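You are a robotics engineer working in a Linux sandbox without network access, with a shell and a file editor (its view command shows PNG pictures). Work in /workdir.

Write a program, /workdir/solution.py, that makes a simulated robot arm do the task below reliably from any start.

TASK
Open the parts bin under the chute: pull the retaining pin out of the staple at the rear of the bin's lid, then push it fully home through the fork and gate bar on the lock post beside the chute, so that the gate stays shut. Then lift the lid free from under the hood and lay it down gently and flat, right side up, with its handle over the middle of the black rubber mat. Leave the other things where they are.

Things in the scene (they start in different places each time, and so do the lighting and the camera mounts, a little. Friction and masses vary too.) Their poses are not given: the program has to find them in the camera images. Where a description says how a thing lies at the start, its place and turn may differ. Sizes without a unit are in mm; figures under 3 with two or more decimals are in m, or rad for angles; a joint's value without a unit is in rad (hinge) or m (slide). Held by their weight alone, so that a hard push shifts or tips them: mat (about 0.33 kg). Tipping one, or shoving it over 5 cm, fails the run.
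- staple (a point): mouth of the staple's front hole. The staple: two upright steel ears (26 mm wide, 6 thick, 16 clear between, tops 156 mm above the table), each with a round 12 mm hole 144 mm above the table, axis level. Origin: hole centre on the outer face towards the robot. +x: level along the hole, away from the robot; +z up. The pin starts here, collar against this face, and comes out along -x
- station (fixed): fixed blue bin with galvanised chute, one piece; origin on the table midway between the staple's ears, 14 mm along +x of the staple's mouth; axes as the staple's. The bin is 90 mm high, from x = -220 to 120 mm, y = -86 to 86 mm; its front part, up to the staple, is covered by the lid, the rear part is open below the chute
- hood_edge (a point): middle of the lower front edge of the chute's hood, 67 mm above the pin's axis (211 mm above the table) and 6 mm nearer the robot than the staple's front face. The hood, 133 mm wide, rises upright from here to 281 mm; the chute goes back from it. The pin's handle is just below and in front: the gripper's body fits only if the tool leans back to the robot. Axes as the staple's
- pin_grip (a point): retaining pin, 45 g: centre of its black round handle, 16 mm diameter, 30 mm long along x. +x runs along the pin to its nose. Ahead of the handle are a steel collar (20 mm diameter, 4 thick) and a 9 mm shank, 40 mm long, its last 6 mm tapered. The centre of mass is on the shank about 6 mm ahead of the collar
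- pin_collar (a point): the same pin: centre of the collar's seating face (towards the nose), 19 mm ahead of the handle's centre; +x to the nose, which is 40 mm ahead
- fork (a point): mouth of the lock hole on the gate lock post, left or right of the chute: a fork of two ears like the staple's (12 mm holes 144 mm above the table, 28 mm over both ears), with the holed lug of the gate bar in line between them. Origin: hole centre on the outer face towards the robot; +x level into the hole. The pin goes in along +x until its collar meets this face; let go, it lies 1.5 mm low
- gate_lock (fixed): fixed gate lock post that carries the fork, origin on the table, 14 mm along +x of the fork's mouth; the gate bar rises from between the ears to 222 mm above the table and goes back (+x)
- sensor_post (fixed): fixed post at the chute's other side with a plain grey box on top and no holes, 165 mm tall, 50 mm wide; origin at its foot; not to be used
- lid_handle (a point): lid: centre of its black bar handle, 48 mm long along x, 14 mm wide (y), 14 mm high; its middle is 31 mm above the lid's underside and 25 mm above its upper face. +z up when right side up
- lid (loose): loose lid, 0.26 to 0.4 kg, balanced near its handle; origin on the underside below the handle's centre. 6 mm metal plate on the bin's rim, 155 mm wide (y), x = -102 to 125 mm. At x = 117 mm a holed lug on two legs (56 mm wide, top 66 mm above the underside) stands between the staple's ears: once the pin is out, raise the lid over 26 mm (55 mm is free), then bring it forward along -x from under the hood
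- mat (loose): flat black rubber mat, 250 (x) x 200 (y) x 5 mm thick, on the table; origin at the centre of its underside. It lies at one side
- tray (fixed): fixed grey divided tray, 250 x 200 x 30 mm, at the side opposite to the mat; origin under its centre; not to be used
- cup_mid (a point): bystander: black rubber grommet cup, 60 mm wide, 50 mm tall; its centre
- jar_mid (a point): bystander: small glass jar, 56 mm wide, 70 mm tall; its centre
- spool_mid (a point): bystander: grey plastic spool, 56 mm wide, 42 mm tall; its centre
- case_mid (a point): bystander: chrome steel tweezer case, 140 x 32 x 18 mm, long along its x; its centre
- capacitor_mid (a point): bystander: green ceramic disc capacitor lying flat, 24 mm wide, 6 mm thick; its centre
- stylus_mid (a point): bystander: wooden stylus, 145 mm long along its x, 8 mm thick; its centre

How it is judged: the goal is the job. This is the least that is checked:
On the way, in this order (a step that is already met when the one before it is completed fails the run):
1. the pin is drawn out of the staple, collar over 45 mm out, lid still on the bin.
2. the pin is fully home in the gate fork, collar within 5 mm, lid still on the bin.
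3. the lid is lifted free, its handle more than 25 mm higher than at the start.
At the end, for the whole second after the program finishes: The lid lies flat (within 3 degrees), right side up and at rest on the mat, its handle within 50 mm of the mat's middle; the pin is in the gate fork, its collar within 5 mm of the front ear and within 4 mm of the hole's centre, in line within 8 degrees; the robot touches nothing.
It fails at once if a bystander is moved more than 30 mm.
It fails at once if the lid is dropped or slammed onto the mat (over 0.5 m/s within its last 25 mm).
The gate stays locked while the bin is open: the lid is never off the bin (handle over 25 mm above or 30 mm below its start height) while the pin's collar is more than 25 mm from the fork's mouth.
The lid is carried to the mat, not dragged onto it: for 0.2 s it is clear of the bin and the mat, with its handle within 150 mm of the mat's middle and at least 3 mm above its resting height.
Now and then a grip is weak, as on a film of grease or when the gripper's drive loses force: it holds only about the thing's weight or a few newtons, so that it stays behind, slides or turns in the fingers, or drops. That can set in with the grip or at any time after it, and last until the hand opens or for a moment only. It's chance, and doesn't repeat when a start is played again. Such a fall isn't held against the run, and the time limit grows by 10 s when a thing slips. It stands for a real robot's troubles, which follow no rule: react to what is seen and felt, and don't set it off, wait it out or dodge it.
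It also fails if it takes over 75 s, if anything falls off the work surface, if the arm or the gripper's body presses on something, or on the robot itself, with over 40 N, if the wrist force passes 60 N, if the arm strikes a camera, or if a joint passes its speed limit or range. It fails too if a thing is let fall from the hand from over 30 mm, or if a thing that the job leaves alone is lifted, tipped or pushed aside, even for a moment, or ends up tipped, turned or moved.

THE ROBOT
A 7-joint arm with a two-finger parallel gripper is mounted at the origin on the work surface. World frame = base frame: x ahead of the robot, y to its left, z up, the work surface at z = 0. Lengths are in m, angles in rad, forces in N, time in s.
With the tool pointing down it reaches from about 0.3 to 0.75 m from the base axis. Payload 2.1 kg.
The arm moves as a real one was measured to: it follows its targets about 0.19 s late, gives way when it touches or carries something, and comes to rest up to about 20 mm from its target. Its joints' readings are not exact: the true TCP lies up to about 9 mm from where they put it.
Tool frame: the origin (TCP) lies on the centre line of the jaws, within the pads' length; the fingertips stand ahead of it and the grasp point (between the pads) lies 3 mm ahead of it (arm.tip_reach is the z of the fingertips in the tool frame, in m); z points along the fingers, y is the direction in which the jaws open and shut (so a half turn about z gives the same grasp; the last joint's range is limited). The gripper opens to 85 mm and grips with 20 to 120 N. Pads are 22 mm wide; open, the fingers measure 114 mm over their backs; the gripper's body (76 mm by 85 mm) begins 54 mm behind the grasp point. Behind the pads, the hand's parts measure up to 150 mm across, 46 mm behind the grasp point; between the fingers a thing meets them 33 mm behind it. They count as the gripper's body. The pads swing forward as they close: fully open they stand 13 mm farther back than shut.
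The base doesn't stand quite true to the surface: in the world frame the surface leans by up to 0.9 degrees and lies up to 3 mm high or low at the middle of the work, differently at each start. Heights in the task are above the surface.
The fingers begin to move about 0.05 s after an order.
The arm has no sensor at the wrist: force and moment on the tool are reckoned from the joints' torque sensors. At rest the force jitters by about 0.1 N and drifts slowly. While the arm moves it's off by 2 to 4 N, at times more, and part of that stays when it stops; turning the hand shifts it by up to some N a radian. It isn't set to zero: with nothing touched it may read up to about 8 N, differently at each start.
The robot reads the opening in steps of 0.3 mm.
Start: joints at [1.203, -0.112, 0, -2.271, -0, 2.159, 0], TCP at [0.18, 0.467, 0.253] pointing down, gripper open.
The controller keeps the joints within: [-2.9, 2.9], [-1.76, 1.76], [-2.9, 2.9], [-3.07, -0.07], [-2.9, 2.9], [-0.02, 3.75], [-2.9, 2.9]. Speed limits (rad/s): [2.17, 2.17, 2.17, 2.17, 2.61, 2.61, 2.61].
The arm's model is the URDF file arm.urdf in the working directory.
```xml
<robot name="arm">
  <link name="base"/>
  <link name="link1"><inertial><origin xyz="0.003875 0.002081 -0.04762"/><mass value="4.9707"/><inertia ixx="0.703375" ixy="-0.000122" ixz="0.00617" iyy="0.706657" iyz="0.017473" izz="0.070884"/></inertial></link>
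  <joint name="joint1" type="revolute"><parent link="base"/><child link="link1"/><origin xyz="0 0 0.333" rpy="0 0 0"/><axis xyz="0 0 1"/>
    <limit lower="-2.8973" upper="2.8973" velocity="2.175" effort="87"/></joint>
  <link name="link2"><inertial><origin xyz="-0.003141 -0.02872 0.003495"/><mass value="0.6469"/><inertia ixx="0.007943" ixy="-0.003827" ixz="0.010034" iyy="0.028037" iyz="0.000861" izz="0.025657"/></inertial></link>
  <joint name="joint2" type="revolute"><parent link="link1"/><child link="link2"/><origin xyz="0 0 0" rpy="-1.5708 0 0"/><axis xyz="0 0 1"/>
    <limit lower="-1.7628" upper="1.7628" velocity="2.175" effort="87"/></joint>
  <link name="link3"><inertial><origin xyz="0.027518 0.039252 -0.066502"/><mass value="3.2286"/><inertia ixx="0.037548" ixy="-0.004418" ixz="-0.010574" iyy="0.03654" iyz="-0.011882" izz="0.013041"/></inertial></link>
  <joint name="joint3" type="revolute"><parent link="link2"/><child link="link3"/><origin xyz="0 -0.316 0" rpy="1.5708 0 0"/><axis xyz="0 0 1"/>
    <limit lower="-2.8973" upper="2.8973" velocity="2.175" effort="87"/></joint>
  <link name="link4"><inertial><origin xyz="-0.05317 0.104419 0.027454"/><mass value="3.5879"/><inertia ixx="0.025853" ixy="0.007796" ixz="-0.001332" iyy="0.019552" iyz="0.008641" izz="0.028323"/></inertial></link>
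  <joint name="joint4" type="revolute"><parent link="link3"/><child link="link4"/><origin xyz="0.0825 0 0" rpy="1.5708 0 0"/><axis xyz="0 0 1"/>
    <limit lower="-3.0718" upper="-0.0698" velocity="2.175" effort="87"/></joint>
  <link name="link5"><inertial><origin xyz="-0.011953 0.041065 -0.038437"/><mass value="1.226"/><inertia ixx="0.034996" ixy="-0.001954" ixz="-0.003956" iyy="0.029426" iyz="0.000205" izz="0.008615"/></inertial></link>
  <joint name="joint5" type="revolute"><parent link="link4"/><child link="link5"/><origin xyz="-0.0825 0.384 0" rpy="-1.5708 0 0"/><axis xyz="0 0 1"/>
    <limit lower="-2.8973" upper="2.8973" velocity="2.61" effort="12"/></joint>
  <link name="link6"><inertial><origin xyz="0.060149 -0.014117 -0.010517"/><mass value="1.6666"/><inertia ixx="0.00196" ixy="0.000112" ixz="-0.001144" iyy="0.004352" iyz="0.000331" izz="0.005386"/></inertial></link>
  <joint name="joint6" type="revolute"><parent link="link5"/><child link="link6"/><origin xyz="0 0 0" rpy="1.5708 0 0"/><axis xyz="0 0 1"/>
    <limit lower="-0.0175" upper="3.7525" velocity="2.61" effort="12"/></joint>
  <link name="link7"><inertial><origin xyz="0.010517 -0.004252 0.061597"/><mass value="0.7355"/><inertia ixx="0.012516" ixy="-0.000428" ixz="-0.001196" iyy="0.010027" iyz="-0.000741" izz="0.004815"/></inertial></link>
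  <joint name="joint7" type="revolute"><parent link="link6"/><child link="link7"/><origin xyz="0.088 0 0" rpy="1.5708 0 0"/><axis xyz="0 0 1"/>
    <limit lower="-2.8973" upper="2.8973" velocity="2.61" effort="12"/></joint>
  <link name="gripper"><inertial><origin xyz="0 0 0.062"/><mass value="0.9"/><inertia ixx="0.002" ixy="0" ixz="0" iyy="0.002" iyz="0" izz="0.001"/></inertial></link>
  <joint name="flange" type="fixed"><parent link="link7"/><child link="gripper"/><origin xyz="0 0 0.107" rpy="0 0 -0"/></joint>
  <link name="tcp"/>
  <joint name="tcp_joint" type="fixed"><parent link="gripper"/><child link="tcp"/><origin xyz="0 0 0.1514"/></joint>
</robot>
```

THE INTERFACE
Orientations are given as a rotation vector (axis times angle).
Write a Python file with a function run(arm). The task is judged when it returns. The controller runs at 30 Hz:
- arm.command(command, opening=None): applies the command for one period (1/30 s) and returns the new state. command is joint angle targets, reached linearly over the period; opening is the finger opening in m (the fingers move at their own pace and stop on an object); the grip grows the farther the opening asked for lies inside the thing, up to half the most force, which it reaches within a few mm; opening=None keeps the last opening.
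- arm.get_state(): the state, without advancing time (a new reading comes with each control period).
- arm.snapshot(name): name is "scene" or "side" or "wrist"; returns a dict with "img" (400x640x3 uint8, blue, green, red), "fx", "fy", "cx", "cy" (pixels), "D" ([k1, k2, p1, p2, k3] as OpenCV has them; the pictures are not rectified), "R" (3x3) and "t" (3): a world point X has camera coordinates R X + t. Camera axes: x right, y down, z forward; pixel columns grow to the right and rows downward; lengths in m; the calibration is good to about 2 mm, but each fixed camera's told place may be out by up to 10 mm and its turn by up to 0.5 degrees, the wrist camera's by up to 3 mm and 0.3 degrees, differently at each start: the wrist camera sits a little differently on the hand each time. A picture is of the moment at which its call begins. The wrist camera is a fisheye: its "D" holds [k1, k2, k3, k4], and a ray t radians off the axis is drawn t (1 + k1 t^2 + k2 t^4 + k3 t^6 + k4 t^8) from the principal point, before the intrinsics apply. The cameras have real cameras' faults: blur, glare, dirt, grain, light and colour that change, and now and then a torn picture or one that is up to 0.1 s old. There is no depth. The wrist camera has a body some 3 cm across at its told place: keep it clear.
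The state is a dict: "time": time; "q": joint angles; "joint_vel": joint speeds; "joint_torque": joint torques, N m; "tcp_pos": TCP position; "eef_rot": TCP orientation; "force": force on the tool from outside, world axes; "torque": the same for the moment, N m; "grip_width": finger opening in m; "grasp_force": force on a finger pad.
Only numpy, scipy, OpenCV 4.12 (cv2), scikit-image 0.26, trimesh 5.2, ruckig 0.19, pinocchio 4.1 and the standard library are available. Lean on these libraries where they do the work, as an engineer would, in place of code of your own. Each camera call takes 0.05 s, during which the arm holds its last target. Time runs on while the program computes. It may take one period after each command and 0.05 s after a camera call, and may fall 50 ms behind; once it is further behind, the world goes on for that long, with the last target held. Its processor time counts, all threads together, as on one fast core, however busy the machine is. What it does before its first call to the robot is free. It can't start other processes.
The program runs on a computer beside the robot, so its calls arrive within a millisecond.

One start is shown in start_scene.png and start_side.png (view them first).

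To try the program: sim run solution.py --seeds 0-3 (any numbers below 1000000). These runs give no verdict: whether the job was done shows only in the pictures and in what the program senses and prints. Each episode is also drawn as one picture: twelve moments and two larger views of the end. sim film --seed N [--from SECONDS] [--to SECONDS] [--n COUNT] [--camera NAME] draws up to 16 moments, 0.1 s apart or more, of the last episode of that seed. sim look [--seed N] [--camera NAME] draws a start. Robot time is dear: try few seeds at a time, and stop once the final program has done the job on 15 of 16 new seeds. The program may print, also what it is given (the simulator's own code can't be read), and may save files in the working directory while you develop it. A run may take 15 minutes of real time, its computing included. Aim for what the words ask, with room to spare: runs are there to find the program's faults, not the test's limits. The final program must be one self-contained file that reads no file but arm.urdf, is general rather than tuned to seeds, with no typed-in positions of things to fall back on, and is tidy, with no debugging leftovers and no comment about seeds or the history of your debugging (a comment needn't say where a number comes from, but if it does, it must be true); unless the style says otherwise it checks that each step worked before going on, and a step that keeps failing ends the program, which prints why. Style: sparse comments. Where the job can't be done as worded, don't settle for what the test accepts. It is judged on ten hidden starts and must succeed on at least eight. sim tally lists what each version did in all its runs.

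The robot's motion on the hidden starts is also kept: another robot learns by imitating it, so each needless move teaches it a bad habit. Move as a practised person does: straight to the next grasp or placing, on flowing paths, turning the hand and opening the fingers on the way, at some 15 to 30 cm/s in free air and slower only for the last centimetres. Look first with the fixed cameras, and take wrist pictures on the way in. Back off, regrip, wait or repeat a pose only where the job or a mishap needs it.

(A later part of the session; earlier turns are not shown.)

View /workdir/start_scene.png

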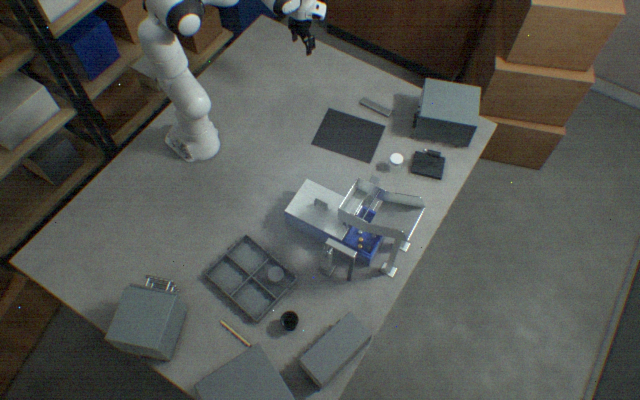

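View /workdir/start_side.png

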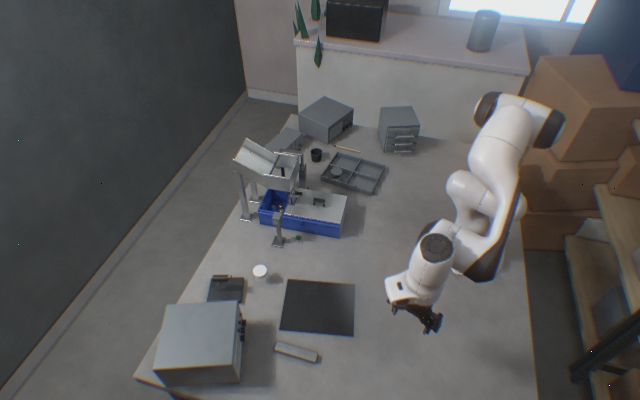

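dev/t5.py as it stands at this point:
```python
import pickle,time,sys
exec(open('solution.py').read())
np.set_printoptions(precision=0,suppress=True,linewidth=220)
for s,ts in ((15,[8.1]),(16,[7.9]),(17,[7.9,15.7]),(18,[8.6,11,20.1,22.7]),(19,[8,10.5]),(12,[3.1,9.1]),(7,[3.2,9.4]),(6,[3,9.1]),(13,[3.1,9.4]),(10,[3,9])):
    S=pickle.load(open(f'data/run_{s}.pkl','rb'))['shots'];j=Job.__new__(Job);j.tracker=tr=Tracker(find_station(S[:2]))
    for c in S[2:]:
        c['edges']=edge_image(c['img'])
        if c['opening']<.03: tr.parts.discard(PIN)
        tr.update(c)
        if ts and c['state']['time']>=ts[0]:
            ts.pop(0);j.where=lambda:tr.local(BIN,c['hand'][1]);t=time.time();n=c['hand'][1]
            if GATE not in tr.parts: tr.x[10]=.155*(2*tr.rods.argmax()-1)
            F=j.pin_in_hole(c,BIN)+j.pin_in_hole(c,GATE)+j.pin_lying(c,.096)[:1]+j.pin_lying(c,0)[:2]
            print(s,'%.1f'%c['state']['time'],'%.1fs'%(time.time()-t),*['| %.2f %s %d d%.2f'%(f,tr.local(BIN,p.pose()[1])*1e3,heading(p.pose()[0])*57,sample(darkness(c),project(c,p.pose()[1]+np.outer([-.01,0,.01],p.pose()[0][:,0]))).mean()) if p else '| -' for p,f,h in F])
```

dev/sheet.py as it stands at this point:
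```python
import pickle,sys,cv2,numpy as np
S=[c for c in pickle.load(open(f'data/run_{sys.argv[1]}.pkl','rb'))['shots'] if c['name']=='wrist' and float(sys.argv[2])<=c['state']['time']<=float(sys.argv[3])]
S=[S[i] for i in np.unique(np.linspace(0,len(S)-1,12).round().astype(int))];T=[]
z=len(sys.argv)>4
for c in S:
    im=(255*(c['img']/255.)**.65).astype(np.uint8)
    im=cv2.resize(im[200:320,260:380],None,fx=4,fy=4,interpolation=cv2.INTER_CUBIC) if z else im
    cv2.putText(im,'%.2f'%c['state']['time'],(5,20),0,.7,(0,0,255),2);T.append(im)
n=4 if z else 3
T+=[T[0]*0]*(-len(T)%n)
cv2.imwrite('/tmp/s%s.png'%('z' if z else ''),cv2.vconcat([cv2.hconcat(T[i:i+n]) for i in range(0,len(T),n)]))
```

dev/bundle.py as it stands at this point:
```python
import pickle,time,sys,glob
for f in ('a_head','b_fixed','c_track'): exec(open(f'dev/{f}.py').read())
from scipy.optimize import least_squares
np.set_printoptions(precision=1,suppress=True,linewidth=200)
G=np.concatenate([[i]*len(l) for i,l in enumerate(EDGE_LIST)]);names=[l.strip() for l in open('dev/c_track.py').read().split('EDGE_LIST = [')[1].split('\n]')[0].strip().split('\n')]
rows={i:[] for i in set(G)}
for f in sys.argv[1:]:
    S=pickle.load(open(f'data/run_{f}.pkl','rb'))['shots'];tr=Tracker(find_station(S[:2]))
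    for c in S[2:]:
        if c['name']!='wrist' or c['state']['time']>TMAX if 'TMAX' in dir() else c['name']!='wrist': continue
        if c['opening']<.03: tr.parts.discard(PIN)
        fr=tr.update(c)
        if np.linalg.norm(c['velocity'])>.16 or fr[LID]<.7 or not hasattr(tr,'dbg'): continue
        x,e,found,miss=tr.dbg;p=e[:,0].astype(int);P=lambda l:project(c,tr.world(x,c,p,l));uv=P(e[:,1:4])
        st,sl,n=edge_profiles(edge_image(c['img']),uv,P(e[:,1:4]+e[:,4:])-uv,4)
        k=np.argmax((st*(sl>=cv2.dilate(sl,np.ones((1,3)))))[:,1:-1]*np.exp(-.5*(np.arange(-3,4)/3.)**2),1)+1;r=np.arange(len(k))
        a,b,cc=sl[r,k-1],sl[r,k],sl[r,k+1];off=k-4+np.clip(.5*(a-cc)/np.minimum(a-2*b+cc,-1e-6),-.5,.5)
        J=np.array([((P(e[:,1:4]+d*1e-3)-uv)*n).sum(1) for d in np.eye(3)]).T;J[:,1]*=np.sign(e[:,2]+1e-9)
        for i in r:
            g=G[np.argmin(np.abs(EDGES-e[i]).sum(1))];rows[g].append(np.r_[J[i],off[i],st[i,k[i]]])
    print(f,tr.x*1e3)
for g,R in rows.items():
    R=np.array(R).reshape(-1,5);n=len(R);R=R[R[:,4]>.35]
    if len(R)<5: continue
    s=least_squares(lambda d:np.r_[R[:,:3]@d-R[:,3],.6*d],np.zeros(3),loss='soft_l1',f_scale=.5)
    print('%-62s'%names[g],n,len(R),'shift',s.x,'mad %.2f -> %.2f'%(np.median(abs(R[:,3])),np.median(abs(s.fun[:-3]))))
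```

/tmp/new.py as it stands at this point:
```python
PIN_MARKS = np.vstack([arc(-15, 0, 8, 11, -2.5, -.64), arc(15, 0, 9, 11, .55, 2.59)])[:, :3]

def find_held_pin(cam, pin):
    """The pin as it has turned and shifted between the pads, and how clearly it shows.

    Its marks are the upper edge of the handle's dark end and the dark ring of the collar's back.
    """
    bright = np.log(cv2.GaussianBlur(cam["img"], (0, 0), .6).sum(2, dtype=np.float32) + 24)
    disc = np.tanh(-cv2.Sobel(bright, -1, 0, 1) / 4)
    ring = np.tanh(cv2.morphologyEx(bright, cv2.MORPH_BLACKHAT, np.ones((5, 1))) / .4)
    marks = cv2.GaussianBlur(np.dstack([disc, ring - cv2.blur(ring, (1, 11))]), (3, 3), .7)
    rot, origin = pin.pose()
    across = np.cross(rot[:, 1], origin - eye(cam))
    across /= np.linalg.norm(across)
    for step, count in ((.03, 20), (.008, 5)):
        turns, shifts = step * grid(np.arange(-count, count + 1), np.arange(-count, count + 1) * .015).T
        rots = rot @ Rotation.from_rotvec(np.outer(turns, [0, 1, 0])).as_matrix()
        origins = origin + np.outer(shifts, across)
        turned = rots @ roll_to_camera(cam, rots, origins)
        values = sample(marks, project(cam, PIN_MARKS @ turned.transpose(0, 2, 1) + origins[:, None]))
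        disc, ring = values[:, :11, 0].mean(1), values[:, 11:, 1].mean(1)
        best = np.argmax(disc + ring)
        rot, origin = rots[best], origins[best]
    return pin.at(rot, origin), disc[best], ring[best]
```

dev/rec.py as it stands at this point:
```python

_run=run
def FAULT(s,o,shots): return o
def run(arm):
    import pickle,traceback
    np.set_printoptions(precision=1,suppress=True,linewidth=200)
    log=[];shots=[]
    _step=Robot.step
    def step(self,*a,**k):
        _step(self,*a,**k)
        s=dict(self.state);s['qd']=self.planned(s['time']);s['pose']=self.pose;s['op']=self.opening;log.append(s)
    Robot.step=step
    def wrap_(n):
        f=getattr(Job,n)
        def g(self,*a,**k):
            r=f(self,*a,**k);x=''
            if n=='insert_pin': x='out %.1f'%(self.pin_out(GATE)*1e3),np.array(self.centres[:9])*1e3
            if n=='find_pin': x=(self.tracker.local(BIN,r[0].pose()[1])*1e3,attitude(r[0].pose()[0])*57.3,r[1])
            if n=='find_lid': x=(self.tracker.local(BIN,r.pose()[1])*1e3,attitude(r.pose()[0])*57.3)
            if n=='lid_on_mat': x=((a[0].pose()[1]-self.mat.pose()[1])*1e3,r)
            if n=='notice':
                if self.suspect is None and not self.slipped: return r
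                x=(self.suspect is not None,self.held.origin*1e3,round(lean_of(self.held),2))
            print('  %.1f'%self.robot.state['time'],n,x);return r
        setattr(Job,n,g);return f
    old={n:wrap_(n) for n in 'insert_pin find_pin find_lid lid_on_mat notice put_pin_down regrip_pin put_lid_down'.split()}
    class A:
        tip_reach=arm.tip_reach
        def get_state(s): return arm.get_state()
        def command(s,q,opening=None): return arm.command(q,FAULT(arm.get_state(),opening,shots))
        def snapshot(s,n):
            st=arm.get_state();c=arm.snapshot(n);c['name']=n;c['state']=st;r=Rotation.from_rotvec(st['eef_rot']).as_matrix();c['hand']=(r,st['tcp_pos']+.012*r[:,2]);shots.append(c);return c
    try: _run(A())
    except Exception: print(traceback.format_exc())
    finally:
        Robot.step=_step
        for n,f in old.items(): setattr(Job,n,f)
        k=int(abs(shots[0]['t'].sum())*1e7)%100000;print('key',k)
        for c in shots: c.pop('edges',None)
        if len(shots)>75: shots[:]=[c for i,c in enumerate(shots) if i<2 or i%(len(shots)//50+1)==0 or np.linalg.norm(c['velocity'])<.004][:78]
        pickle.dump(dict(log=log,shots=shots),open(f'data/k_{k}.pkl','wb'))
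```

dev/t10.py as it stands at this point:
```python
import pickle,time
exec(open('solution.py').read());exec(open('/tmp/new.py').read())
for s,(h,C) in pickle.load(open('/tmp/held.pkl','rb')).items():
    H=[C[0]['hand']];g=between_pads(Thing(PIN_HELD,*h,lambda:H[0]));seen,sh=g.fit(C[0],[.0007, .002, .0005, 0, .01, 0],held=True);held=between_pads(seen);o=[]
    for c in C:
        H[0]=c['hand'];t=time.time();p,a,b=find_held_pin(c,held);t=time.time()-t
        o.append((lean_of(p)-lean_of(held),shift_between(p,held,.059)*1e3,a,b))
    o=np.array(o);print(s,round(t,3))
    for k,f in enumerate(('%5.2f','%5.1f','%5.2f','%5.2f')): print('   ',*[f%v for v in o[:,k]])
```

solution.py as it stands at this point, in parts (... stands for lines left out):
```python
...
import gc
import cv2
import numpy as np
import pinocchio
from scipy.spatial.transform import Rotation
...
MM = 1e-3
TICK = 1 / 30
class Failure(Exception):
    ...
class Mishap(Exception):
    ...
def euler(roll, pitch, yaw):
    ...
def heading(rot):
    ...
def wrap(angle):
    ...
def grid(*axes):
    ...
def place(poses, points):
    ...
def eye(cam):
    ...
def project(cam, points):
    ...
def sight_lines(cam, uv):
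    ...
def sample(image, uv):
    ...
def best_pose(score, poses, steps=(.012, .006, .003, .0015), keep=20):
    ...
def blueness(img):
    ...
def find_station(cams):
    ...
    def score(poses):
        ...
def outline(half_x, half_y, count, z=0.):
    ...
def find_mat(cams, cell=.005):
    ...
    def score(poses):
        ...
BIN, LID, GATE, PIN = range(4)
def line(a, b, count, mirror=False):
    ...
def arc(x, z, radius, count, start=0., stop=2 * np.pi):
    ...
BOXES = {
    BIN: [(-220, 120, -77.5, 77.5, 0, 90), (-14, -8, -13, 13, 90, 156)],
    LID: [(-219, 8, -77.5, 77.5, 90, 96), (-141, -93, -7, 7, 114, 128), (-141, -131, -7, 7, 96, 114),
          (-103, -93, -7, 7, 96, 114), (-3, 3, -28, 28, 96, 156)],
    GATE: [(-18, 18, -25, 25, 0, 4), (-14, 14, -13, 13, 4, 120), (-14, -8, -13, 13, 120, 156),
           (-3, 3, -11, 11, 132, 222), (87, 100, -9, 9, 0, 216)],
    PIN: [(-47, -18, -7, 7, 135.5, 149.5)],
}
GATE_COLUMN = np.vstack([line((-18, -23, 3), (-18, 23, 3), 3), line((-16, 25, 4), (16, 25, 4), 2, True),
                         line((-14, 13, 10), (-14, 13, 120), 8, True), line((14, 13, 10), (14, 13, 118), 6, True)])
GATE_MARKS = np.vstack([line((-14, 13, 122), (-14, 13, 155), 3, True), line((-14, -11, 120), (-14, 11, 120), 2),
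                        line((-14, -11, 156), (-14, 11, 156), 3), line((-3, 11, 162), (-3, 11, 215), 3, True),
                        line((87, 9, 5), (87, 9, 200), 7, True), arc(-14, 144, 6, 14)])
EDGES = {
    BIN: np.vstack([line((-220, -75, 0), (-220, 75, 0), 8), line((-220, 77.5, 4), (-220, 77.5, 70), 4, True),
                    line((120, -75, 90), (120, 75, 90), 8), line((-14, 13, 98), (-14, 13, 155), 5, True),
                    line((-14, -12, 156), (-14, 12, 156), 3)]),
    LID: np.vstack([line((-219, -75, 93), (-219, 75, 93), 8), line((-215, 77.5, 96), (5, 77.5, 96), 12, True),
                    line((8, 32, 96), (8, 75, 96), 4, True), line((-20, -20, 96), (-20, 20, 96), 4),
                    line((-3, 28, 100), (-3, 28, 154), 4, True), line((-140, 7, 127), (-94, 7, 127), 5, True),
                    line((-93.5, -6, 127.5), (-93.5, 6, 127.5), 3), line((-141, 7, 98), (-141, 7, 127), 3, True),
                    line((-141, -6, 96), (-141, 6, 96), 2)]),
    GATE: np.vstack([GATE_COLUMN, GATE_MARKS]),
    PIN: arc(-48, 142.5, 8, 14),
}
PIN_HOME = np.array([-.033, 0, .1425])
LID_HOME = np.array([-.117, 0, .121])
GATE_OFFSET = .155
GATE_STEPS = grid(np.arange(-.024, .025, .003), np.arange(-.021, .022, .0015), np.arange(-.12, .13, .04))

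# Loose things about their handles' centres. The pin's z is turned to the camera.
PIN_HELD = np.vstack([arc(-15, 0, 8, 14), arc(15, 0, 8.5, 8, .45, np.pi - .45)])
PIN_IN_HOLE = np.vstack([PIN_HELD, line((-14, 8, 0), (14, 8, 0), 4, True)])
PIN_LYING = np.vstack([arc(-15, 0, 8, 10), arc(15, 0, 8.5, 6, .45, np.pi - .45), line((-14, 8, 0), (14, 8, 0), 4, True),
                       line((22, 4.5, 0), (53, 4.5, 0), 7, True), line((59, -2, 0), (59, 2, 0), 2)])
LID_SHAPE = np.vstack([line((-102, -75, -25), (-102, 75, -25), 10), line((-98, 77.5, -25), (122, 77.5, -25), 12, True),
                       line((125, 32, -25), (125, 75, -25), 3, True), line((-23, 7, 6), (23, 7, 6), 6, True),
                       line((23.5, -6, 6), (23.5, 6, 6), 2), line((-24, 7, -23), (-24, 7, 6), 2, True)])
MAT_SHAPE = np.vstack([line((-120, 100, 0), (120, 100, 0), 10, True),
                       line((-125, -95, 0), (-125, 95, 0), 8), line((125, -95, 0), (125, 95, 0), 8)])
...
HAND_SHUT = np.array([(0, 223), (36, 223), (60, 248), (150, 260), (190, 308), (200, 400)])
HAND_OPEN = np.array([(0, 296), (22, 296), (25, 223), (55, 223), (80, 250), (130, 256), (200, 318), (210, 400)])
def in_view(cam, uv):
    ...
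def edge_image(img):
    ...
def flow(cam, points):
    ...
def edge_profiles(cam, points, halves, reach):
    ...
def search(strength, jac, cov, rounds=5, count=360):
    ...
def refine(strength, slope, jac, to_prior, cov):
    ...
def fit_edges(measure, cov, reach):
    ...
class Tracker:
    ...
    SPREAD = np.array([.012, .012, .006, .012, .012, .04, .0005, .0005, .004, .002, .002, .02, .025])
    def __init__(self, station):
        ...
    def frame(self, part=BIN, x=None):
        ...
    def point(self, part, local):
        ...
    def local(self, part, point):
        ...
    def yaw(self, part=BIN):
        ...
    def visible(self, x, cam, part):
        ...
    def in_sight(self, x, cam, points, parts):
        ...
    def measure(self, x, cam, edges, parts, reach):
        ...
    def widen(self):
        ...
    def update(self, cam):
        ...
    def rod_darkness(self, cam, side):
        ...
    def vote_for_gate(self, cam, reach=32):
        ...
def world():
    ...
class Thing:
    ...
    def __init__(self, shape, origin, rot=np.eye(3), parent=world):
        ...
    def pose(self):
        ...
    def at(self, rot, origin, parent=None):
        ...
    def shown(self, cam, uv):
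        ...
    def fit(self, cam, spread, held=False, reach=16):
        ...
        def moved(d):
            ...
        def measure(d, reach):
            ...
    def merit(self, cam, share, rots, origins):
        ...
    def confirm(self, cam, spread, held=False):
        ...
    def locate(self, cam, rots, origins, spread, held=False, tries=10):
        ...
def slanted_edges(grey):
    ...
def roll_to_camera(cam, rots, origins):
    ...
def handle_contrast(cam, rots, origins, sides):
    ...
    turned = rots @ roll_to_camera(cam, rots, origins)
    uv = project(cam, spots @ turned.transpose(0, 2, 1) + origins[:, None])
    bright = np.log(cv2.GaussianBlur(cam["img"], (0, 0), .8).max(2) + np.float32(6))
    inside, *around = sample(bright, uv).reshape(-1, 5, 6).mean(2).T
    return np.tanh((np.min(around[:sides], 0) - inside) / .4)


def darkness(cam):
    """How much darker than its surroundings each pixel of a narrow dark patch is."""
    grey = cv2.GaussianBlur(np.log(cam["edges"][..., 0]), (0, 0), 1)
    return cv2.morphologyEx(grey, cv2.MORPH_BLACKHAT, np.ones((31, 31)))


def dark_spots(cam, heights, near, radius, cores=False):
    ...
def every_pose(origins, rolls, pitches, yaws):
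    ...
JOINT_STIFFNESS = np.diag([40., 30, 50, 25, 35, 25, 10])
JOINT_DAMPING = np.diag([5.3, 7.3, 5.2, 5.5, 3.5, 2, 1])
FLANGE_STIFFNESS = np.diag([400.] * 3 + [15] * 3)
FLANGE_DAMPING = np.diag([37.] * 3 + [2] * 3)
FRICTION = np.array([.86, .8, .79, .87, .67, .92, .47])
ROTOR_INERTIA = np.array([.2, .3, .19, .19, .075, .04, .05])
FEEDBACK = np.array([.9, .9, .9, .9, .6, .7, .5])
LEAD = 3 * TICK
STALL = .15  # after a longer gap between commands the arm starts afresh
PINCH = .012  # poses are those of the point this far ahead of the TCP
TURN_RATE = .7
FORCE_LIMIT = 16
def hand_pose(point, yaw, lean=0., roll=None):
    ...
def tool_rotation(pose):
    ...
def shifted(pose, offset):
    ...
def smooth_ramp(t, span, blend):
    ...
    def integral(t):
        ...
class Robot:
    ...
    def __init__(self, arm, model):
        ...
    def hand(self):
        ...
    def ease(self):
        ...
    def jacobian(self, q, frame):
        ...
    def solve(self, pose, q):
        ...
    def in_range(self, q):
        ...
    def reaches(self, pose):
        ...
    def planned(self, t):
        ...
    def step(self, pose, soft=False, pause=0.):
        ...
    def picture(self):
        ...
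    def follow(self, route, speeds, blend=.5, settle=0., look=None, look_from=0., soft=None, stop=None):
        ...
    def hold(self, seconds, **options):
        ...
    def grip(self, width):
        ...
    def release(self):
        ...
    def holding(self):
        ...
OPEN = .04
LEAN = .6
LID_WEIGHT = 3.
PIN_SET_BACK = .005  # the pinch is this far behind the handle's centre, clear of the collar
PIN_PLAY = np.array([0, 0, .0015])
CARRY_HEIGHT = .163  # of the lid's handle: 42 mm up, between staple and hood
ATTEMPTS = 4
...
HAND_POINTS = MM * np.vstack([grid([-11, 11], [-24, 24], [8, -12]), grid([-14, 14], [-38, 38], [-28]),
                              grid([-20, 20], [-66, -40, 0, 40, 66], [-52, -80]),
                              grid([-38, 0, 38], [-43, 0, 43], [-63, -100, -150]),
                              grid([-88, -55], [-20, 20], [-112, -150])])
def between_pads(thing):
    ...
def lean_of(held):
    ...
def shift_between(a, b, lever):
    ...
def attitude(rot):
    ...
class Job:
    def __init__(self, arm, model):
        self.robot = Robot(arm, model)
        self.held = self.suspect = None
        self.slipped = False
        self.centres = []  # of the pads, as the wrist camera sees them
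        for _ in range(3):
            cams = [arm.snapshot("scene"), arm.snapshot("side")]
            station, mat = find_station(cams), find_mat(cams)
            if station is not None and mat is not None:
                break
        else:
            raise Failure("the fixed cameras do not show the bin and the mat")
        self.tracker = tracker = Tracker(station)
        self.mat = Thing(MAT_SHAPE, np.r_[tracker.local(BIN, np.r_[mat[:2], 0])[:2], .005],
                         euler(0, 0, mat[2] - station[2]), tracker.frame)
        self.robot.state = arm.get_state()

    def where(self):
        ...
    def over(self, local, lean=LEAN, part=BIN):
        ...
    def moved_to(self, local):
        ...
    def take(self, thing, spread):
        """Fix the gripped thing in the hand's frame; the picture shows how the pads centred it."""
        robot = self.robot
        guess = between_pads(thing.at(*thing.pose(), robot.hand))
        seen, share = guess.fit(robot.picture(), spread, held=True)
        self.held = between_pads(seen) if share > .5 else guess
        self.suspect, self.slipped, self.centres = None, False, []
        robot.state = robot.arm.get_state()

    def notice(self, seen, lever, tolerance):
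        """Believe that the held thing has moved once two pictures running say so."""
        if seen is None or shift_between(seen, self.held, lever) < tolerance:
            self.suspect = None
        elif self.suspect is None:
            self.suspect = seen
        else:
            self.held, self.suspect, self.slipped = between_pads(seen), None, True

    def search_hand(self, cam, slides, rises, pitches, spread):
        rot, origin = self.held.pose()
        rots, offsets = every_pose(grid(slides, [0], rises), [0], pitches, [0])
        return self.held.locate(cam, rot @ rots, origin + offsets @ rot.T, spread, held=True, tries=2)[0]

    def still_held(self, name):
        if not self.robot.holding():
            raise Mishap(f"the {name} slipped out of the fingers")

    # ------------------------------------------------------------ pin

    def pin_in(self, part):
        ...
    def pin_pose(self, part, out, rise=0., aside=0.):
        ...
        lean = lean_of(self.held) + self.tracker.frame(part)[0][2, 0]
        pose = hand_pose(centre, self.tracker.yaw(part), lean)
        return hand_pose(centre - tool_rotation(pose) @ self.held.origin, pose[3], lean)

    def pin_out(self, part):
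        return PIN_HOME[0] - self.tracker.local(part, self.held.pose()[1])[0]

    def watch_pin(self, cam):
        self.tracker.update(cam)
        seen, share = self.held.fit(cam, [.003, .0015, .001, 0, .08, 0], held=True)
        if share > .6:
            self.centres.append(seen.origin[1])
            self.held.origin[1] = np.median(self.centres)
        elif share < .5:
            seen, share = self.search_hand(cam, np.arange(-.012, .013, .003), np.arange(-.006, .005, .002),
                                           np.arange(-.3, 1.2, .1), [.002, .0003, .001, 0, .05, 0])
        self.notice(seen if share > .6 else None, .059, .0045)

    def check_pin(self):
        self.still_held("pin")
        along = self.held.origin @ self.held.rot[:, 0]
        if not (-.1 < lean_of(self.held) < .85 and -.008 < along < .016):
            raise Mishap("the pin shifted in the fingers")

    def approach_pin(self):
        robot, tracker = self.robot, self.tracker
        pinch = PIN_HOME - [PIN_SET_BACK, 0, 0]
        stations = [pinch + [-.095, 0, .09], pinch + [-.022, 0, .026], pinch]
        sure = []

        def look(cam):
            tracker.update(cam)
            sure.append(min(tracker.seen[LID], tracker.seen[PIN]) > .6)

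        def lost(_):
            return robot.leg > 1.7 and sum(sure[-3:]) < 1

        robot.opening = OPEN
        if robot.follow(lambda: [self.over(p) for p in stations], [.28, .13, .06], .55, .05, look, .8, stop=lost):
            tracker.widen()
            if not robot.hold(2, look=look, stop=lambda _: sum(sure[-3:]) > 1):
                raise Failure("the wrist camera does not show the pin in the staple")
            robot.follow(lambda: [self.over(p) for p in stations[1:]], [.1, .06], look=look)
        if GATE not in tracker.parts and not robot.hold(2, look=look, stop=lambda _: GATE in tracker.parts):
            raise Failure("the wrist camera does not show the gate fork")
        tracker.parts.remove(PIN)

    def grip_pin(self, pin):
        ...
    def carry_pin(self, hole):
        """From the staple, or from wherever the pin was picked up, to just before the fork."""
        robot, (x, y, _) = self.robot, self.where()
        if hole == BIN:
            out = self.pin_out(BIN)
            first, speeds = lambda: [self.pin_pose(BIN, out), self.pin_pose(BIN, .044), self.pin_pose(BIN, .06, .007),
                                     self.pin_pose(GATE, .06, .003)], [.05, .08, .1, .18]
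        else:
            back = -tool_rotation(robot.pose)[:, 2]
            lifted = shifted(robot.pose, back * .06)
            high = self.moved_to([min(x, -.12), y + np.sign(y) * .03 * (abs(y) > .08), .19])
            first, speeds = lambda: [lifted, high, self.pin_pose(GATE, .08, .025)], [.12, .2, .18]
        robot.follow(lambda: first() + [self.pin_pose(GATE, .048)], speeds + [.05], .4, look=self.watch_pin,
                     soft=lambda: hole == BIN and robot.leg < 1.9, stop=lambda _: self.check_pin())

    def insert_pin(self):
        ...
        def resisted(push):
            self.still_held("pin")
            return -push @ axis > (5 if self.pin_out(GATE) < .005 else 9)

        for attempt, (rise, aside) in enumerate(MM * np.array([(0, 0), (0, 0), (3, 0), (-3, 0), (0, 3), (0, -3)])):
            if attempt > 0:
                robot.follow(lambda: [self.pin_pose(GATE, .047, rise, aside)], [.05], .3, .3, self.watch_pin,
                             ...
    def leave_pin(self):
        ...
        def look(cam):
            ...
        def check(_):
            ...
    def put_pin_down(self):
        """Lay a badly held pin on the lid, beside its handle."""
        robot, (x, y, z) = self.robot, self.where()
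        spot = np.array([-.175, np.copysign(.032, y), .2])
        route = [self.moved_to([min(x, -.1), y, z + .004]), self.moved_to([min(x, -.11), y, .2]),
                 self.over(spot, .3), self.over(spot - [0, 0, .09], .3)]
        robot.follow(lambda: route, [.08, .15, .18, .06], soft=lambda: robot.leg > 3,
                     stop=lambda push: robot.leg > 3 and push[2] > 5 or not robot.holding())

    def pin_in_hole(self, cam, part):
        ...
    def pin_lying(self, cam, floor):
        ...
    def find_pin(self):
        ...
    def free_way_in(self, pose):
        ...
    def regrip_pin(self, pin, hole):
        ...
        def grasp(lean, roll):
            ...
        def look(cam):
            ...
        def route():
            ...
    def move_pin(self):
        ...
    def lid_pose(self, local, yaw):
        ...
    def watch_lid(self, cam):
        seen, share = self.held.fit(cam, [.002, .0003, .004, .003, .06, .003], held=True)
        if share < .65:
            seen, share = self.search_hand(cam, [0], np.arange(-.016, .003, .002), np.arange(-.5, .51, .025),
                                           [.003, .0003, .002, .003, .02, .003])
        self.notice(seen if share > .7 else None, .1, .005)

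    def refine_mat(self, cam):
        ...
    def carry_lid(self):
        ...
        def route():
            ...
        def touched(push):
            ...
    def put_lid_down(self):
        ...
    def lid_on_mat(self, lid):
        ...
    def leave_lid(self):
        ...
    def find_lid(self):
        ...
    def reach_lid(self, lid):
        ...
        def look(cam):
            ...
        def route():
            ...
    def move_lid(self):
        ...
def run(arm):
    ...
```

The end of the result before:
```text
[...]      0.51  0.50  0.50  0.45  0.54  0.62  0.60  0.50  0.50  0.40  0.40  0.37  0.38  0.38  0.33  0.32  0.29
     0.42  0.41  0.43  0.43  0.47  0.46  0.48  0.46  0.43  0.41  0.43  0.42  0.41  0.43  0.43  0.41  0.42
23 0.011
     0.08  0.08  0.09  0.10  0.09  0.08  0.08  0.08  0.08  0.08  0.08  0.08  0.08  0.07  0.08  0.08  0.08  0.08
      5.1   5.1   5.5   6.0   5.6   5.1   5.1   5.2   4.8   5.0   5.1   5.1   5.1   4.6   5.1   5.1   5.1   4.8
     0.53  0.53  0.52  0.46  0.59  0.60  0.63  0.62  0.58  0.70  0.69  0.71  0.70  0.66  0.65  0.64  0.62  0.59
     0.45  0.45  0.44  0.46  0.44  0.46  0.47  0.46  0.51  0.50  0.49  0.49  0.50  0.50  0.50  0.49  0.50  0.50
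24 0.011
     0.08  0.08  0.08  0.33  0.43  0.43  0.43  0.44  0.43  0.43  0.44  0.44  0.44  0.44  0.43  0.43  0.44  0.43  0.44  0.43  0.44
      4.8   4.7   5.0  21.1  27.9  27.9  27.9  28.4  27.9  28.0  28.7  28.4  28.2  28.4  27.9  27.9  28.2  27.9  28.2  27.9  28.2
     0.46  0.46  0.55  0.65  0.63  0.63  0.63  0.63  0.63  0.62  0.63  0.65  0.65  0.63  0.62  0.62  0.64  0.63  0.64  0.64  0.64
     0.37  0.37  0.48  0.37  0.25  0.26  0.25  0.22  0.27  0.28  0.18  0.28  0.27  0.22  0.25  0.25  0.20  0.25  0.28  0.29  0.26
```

```bash
cd /workdir && python - <<'P'
def sub(f,a,b):
    s=open(f).read(); assert s.count(a)==1,(f,a); open(f,'w').write(s.replace(a,b))
f='dev/c_track.py'
sub(f,'PIN_IN_HOLE = ','PIN_MARKS = np.vstack([arc(-15, 0, 8, 11, -2.5, -.64), arc(13.5, 0, 8.2, 11, .55, 2.59)])[:, :3]\nPIN_IN_HOLE = ')
sub(f,'def darkness(cam):','''def find_held_pin(cam, pin):
    """The pin as it has turned and shifted between the pads, or None if it does not show.

    Its marks are the upper edge of the handle's dark end and the dark ring of the collar's back.
    """
    bright = np.log(cv2.GaussianBlur(cam["img"], (0, 0), .6).sum(2, dtype=np.float32) + 24)
    disc = np.tanh(-cv2.Sobel(bright, -1, 0, 1) / 4)
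    ring = np.tanh(cv2.morphologyEx(bright, cv2.MORPH_BLACKHAT, np.ones((5, 1))) / .4)
    marks = cv2.GaussianBlur(np.dstack([disc, ring - cv2.blur(ring, (1, 11))]), (3, 3), .7)
    rot, origin = pin.pose()
    across = np.cross(rot[:, 1], origin - eye(cam))
    across /= np.linalg.norm(across)
    for step, count in ((.03, 20), (.008, 5)):
        turns, shifts = step * grid(*[np.arange(-count, count + 1)] * 2).T
        rots = rot @ Rotation.from_rotvec(np.outer(turns, [0, 1, 0])).as_matrix()
        origins = origin + np.outer(.015 * shifts, across)
        turned = rots @ roll_to_camera(cam, rots, origins)
        values = sample(marks, project(cam, PIN_MARKS @ turned.transpose(0, 2, 1) + origins[:, None]))
        disc, ring = values[:, :11, 0].mean(1), values[:, 11:, 1].mean(1)
        best = np.argmax(disc + ring + .1 * (abs(turns) < .1))
        rot, origin = rots[best], origins[best]
    return pin.at(rot, origin) if min(disc[best], ring[best]) > .14 else None


def darkness(cam):''')
f='dev/e_job.py'
s=open(f).read()
a=s.index('    def notice(');b=s.index('    def still_held')
s=s[:a]+'''    def notice(self, seen, lever, tolerance):
        """Believe that the held thing has moved once two pictures running agree on it."""
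        if seen is not None and shift_between(seen, self.held, lever) < tolerance:
            self.doubts = []
            return
        last = self.doubts[-1] if self.doubts else None
        self.doubts.append(seen)
        if seen is not None and last is not None and shift_between(seen, last, lever) < 2 * tolerance:
            self.held, self.doubts, self.slipped = between_pads(seen), [], True

'''+s[b:]
a=s.index('    def watch_pin(');b=s.index('    def approach_pin')
s=s[:a]+'''    def watch_pin(self, cam):
        self.tracker.update(cam)
        seen, share = self.held.fit(cam, [.003, .0015, .001, 0, .08, 0], held=True)
        if share > .6:
            self.centres.append(seen.origin[1])
            self.held.origin[1] = np.median(self.centres)
        before = self.held
        self.notice(find_held_pin(cam, self.held), .059, .0045)
        if len(self.doubts) > 3 or self.held is not before and not self.pin_usable():
            raise Mishap("the pin turned in the fingers")

    def pin_usable(self):
        along = self.held.origin @ self.held.rot[:, 0]
        return (-.1 < lean_of(self.held) < 1 and -.008 < along < .016
                and self.robot.reaches(self.pin_pose(GATE, .06)))

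'''+s[b:]
open(f,'w').write(s)
sub(f,"        self.held = self.suspect = None\n        self.slipped = False\n","        self.held, self.slipped = None, False\n        self.doubts = []  # sightings of the held thing that disagree with `held`\n")
sub(f,"self.suspect, self.slipped, self.centres = None, False, []","self.doubts, self.centres, self.slipped = [], [], False")
sub(f,"robot.leg < 1.9, stop=lambda _: self.check_pin())",'robot.leg < 1.9, stop=lambda _: self.still_held("pin"))')
sub(f,"stop=lambda _: self.check_pin())",'stop=lambda _: self.still_held("pin"))')
sub(f,'''            seen, share = self.search_hand(cam, [0], np.arange(-.016, .003, .002), np.arange(-.5, .51, .025),
                                           [.003, .0003, .002, .003, .02, .003])
''','''            rot, origin = self.held.pose()
            rots, offsets = every_pose(grid([0], [0], np.arange(-.016, .003, .002)), [0], np.arange(-.5, .51, .025), [0])
            seen, share = self.held.locate(cam, rot @ rots, origin + offsets @ rot.T,
                                           [.003, .0003, .002, .003, .02, .003], held=True, tries=2)[0]
''')
sub(f,'''        route = [self.moved_to([min(x, -.1), y, z + .004]), self.moved_to([min(x, -.11), y, .2]),
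                 self.over(spot, .3), self.over(spot - [0, 0, .09], .3)]''','''        lean = np.clip(lean_of(self.held) - .2, 0, .45)
        route = [self.moved_to([min(x, -.1), y, z + .004]), self.moved_to([min(x, -.11), y, .2]),
                 self.over(spot, lean), self.over(spot - [0, 0, .09], lean)]''')
sub('dev/rec.py',"self.suspect is None and not self.slipped","not self.doubts and not self.slipped")
sub('dev/rec.py',"self.suspect is not None,","len(self.doubts),")
P
cat dev/[a-e]_*.py > solution.py
cat > dev/t10.py <<'P'
import pickle,time
exec(open('solution.py').read())
for s,(h,C) in pickle.load(open('/tmp/held.pkl','rb')).items():
    H=[C[0]['hand']];g=between_pads(Thing(PIN_HELD,*h,lambda:H[0]));seen,sh=g.fit(C[0],[.0007, .002, .0005, 0, .01, 0],held=True);held=between_pads(seen);o=[]
    for c in C:
        H[0]=c['hand'];p=find_held_pin(c,held)
        o.append((lean_of(p)-lean_of(held),shift_between(p,held,.059)*1e3) if p else (9,99))
    o=np.array(o);print(s)
    for k,f in enumerate(('%5.2f','%5.1f')): print('   ',*[f%v for v in o[:,k]])
P
python dev/t10.py; sed -i 's/for s,ts in (.*/for s,ts in eval(sys.argv[1]):/' dev/t5.py; python - <<'P'
import pickle,numpy as np
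print([(round(c['state']['time'],1),round(float(np.linalg.norm(c['velocity'])),3)) for c in pickle.load(open('/workdir/data/run_24.pkl','rb'))['shots'][2:] if 19<c['state']['time']<31])
P
python dev/t5.py "[(24,[20,20.5,21,22,23,24,25,26,27])]"; python dev/sheet.py 24 19 29
```

View /tmp/s.png

```text
4
    -0.02 -0.01 -0.56 -0.02 -0.02 -0.02 -0.03 -0.02 -0.02 -0.03 -0.02 -0.02 -0.02 -0.03 -0.02 -0.02
      1.4   0.9  30.6   1.1   1.5   1.4   1.9   1.5   1.5   1.9   1.5   1.5   1.5   1.9   1.5   1.4
5
    -0.01 -0.01 -0.57 -0.01 -0.02 -0.02 -0.02 -0.02 -0.01 -0.01 -0.02 -0.01 -0.01 -0.01 -0.02 -0.02 -0.01 -0.02
      0.8   0.8  31.0   0.8   1.2   1.2   1.6   1.2   0.8   0.8   1.2   0.8   0.8   0.8   1.1   1.1   0.7   1.1
6
    -0.01 -0.01  0.00  0.01  0.00 -0.01 -0.01  0.00  0.00  0.00 -0.00  0.00 -0.01  0.00 -0.01  0.00
      0.9   0.6   0.1   0.3   0.1   0.6   0.8   0.1   0.1   0.1   0.1   0.1   0.6   0.1   0.5   0.1
7
    -0.06 -0.04  9.00 -0.02 -0.05 -0.03 -0.04 -0.04 -0.02 -0.03 -0.03 -0.03 -0.03 -0.03 -0.04 -0.02
      4.2   2.7  99.0   1.9   3.2   2.5   2.8   2.7   2.0   2.5   2.5   2.5   2.5   2.5   3.1   1.9
8
     0.02  0.02 -0.51  0.03  0.02  0.02  0.02  0.01  0.02  0.01  0.00  0.01  0.01  0.00 -0.00 -0.00
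      0.7   1.2  27.5   1.6   0.7   0.7   0.7   0.3   0.7   0.4   0.1   0.3   0.3   0.1   0.1   0.1
9
     0.00  0.01 -0.59  0.01  0.00  0.01  0.00  0.00  0.02  0.01  0.01  0.01  0.01  0.01  0.01  0.02
      0.2   0.4  31.4   0.6   0.1   0.4   0.1   0.1   0.7   0.4   0.4   0.3   0.3   0.4   0.4   0.9
10
     0.00 -0.00 -0.61  0.01  0.00  0.01  0.01 -0.00  0.01 -0.01 -0.00  0.01  0.01  0.01  0.01 -0.01
      0.3   0.3  32.9   0.2   0.4   0.2   0.2   0.3   0.2   1.0   0.4   0.2   0.2   0.2   0.2   0.7
11
    -0.01 -0.01 -0.54 -0.01 -0.03 -0.03 -0.02 -0.02 -0.02 -0.03 -0.03 -0.02 -0.02 -0.02 -0.02 -0.02
      1.0   0.7  29.6   0.7   2.1   2.1   1.6   1.6   1.7   2.1   2.1   1.7   1.7   1.7   1.7   1.6
12
    -0.00  0.00  0.00  0.02  0.01  0.01  0.01  0.01  0.00  0.00  0.00  0.01  0.01  0.00  0.00 -0.00  0.00
      0.3   0.3   0.3   0.9   0.2   0.6   0.3   0.3   0.1   0.2   0.1   0.3   0.3   0.2   0.2   0.2   0.2
13
     0.01  0.01  0.01  0.02  0.01  0.01  0.01  0.01  0.01  0.01  0.01  0.01  0.02  0.01  0.01  0.02  0.01  0.02
      0.3   0.2   0.6   1.0   0.6   0.6   0.2   0.6   0.6   0.6   0.6   0.6   1.0   0.6   0.6   1.0   0.6   0.7
20
     0.01  0.01  0.02  0.03  0.03  0.02  0.02  0.01  0.01  0.02  0.01  0.02  0.02  0.02  0.02  0.01  0.01  0.00
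      0.4   0.4   0.8   1.7   1.6   1.2   0.8   0.4   0.4   0.7   0.4   0.8   0.7   0.8   1.3   0.4   0.5   0.1
21
     0.02  0.02  0.02 -0.01 -0.02  0.02  0.01  0.01  0.01 -0.00  0.01  0.00  0.00  0.00  0.00  0.00  0.01  0.00
      0.6   0.6   0.6   0.8   1.6   0.6   0.3   0.3   0.3   0.6   0.3   0.6   0.6   0.6   0.6   0.6   0.3   0.6
22
    -0.01 -0.01 -0.01  0.01  0.00  0.00  0.00 -0.00 -0.02 -0.01 -0.01 -0.01 -0.01 -0.02 -0.01 -0.01 -0.02
      0.8   0.8   0.8   0.2   0.3   0.5   0.4   0.5   1.2   0.9   0.8   0.9   0.9   1.2   0.8   0.8   1.2
23
    -0.00 -0.00  0.01  0.02  0.02  0.00  0.01  0.02 -0.01  0.01  0.00  0.01  0.01 -0.00 -0.00 -0.00  0.00  0.00
      0.5   0.4   0.2   1.0   1.0   0.4   0.2   0.8   0.8   0.2   0.5   0.2   0.2   0.4   0.4   0.3   0.3   0.5
24
     0.02  0.01  0.01  0.29  0.40  0.41  0.40  0.40  0.40  0.41  0.41  0.40  0.41  0.40  0.41  0.41  0.41  0.41  0.40  0.41  0.41
      0.7   0.2   0.6  18.3  25.7  26.2  25.7  26.0  25.7  26.3  26.5  25.7  26.2  26.0  26.2  26.2  26.5  26.2  25.7  26.2  26.2
[(20.0, 0.072), (20.8, 0.003), (20.9, 0.001), (21.8, 0.0), (22.5, 0.091), (22.8, 0.002), (23.0, 0.002), (23.1, 0.001), (23.6, 0.0), (24.6, 0.004), (24.8, 0.001), (24.9, 0.001), (25.6, 0.001), (25.9, 0.024), (26.9, 0.128), (27.9, 0.009), (28.4, 0.001), (28.9, 0.145), (29.9, 0.051), (30.9, 0.001), (31.0, 0.001)]
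24 20.0 0.5s | -0.03 [-33.   0. 143.] 0 d0.45 | -0.18 [ -39. -153.  134.] 1 d0.53 | 0.67 [-174.  -37.  111.] -4 d0.51 | 0.31 [ -28. -157.   12.] -107 d0.20 | 0.30 [ -29. -167.   11.] -51 d0.20
24 20.8 0.7s | 0.24 [-49.  -0. 132.] 0 d0.15 | 0.17 [ -63. -154.  127.] 1 d0.05 | 0.70 [-173.  -36.  110.] -3 d0.43 | 0.51 [ -28. -119.   11.] 1 d0.30 | 0.46 [ -10. -122.   10.] -32 d0.23
24 21.8 0.8s | 0.20 [-49.   0. 126.] 0 d0.11 | 0.24 [ -62. -154.  123.] 1 d0.05 | 0.68 [-173.  -36.  111.] -1 d0.40 | 0.48 [ -10. -123.   10.] -32 d0.24 | 0.47 [ -27. -119.   11.] 1 d0.32
24 22.5 0.4s | 0.41 [-53.  -0. 137.] 0 d0.19 | 0.19 [ -51. -153.  128.] 1 d0.04 | 0.68 [-210.   55.  112.] 10 d2.02 | 0.38 [-225. -245.   16.] -33 d0.29 | 0.36 [-225. -244.   16.] 0 d0.29
24 23.0 0.5s | 0.44 [-38.  -0. 132.] 0 d0.07 | 0.26 [ -39. -152.  139.] 1 d0.08 | 0.68 [-207.   56.  111.] -8 d1.76 | 0.45 [-221. -247.   16.] -28 d0.30 | 0.44 [-220. -246.   16.] -1 d0.32
24 24.6 0.6s | 0.49 [-42.  -0. 142.] 0 d0.28 | 0.28 [ -59. -152.  125.] 0 d0.03 | 0.64 [-202.    4.  111.] -25 d1.55 | 0.42 [-64. -88.  12.] 8 d0.19 | 0.39 [ -35. -151.   11.] -107 d0.19
24 25.6 0.5s | 0.53 [-42.  -0. 142.] 0 d0.30 | 0.30 [ -40. -152.  140.] 1 d0.07 | 0.62 [-204.    1.  111.] -22 d1.71 | 0.41 [-64. -87.  12.] 6 d0.20 | 0.41 [ -38. -152.   11.] -112 d0.20
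24 26.9 0.5s | 0.14 [-55.   0. 136.] 0 d0.15 | 0.19 [ -65. -152.  124.] 1 d0.04 | 0.63 [-173.  -33.  111.] -1 d0.45 | 0.44 [ -28. -114.   11.] 2 d0.28 | 0.40 [-232. -239.   16.] -45 d0.31
24 27.9 0.4s | 0.47 [-48.   0. 134.] 0 d0.27 | 0.51 [ -70. -153.  142.] 0 d0.48 | 0.77 [-173.  -34.  111.] -2 d0.42 | 0.33 [-222. -242.   16.] -131 d0.15 | 0.33 [ -28. -160.   12.] -67 d0.18
```

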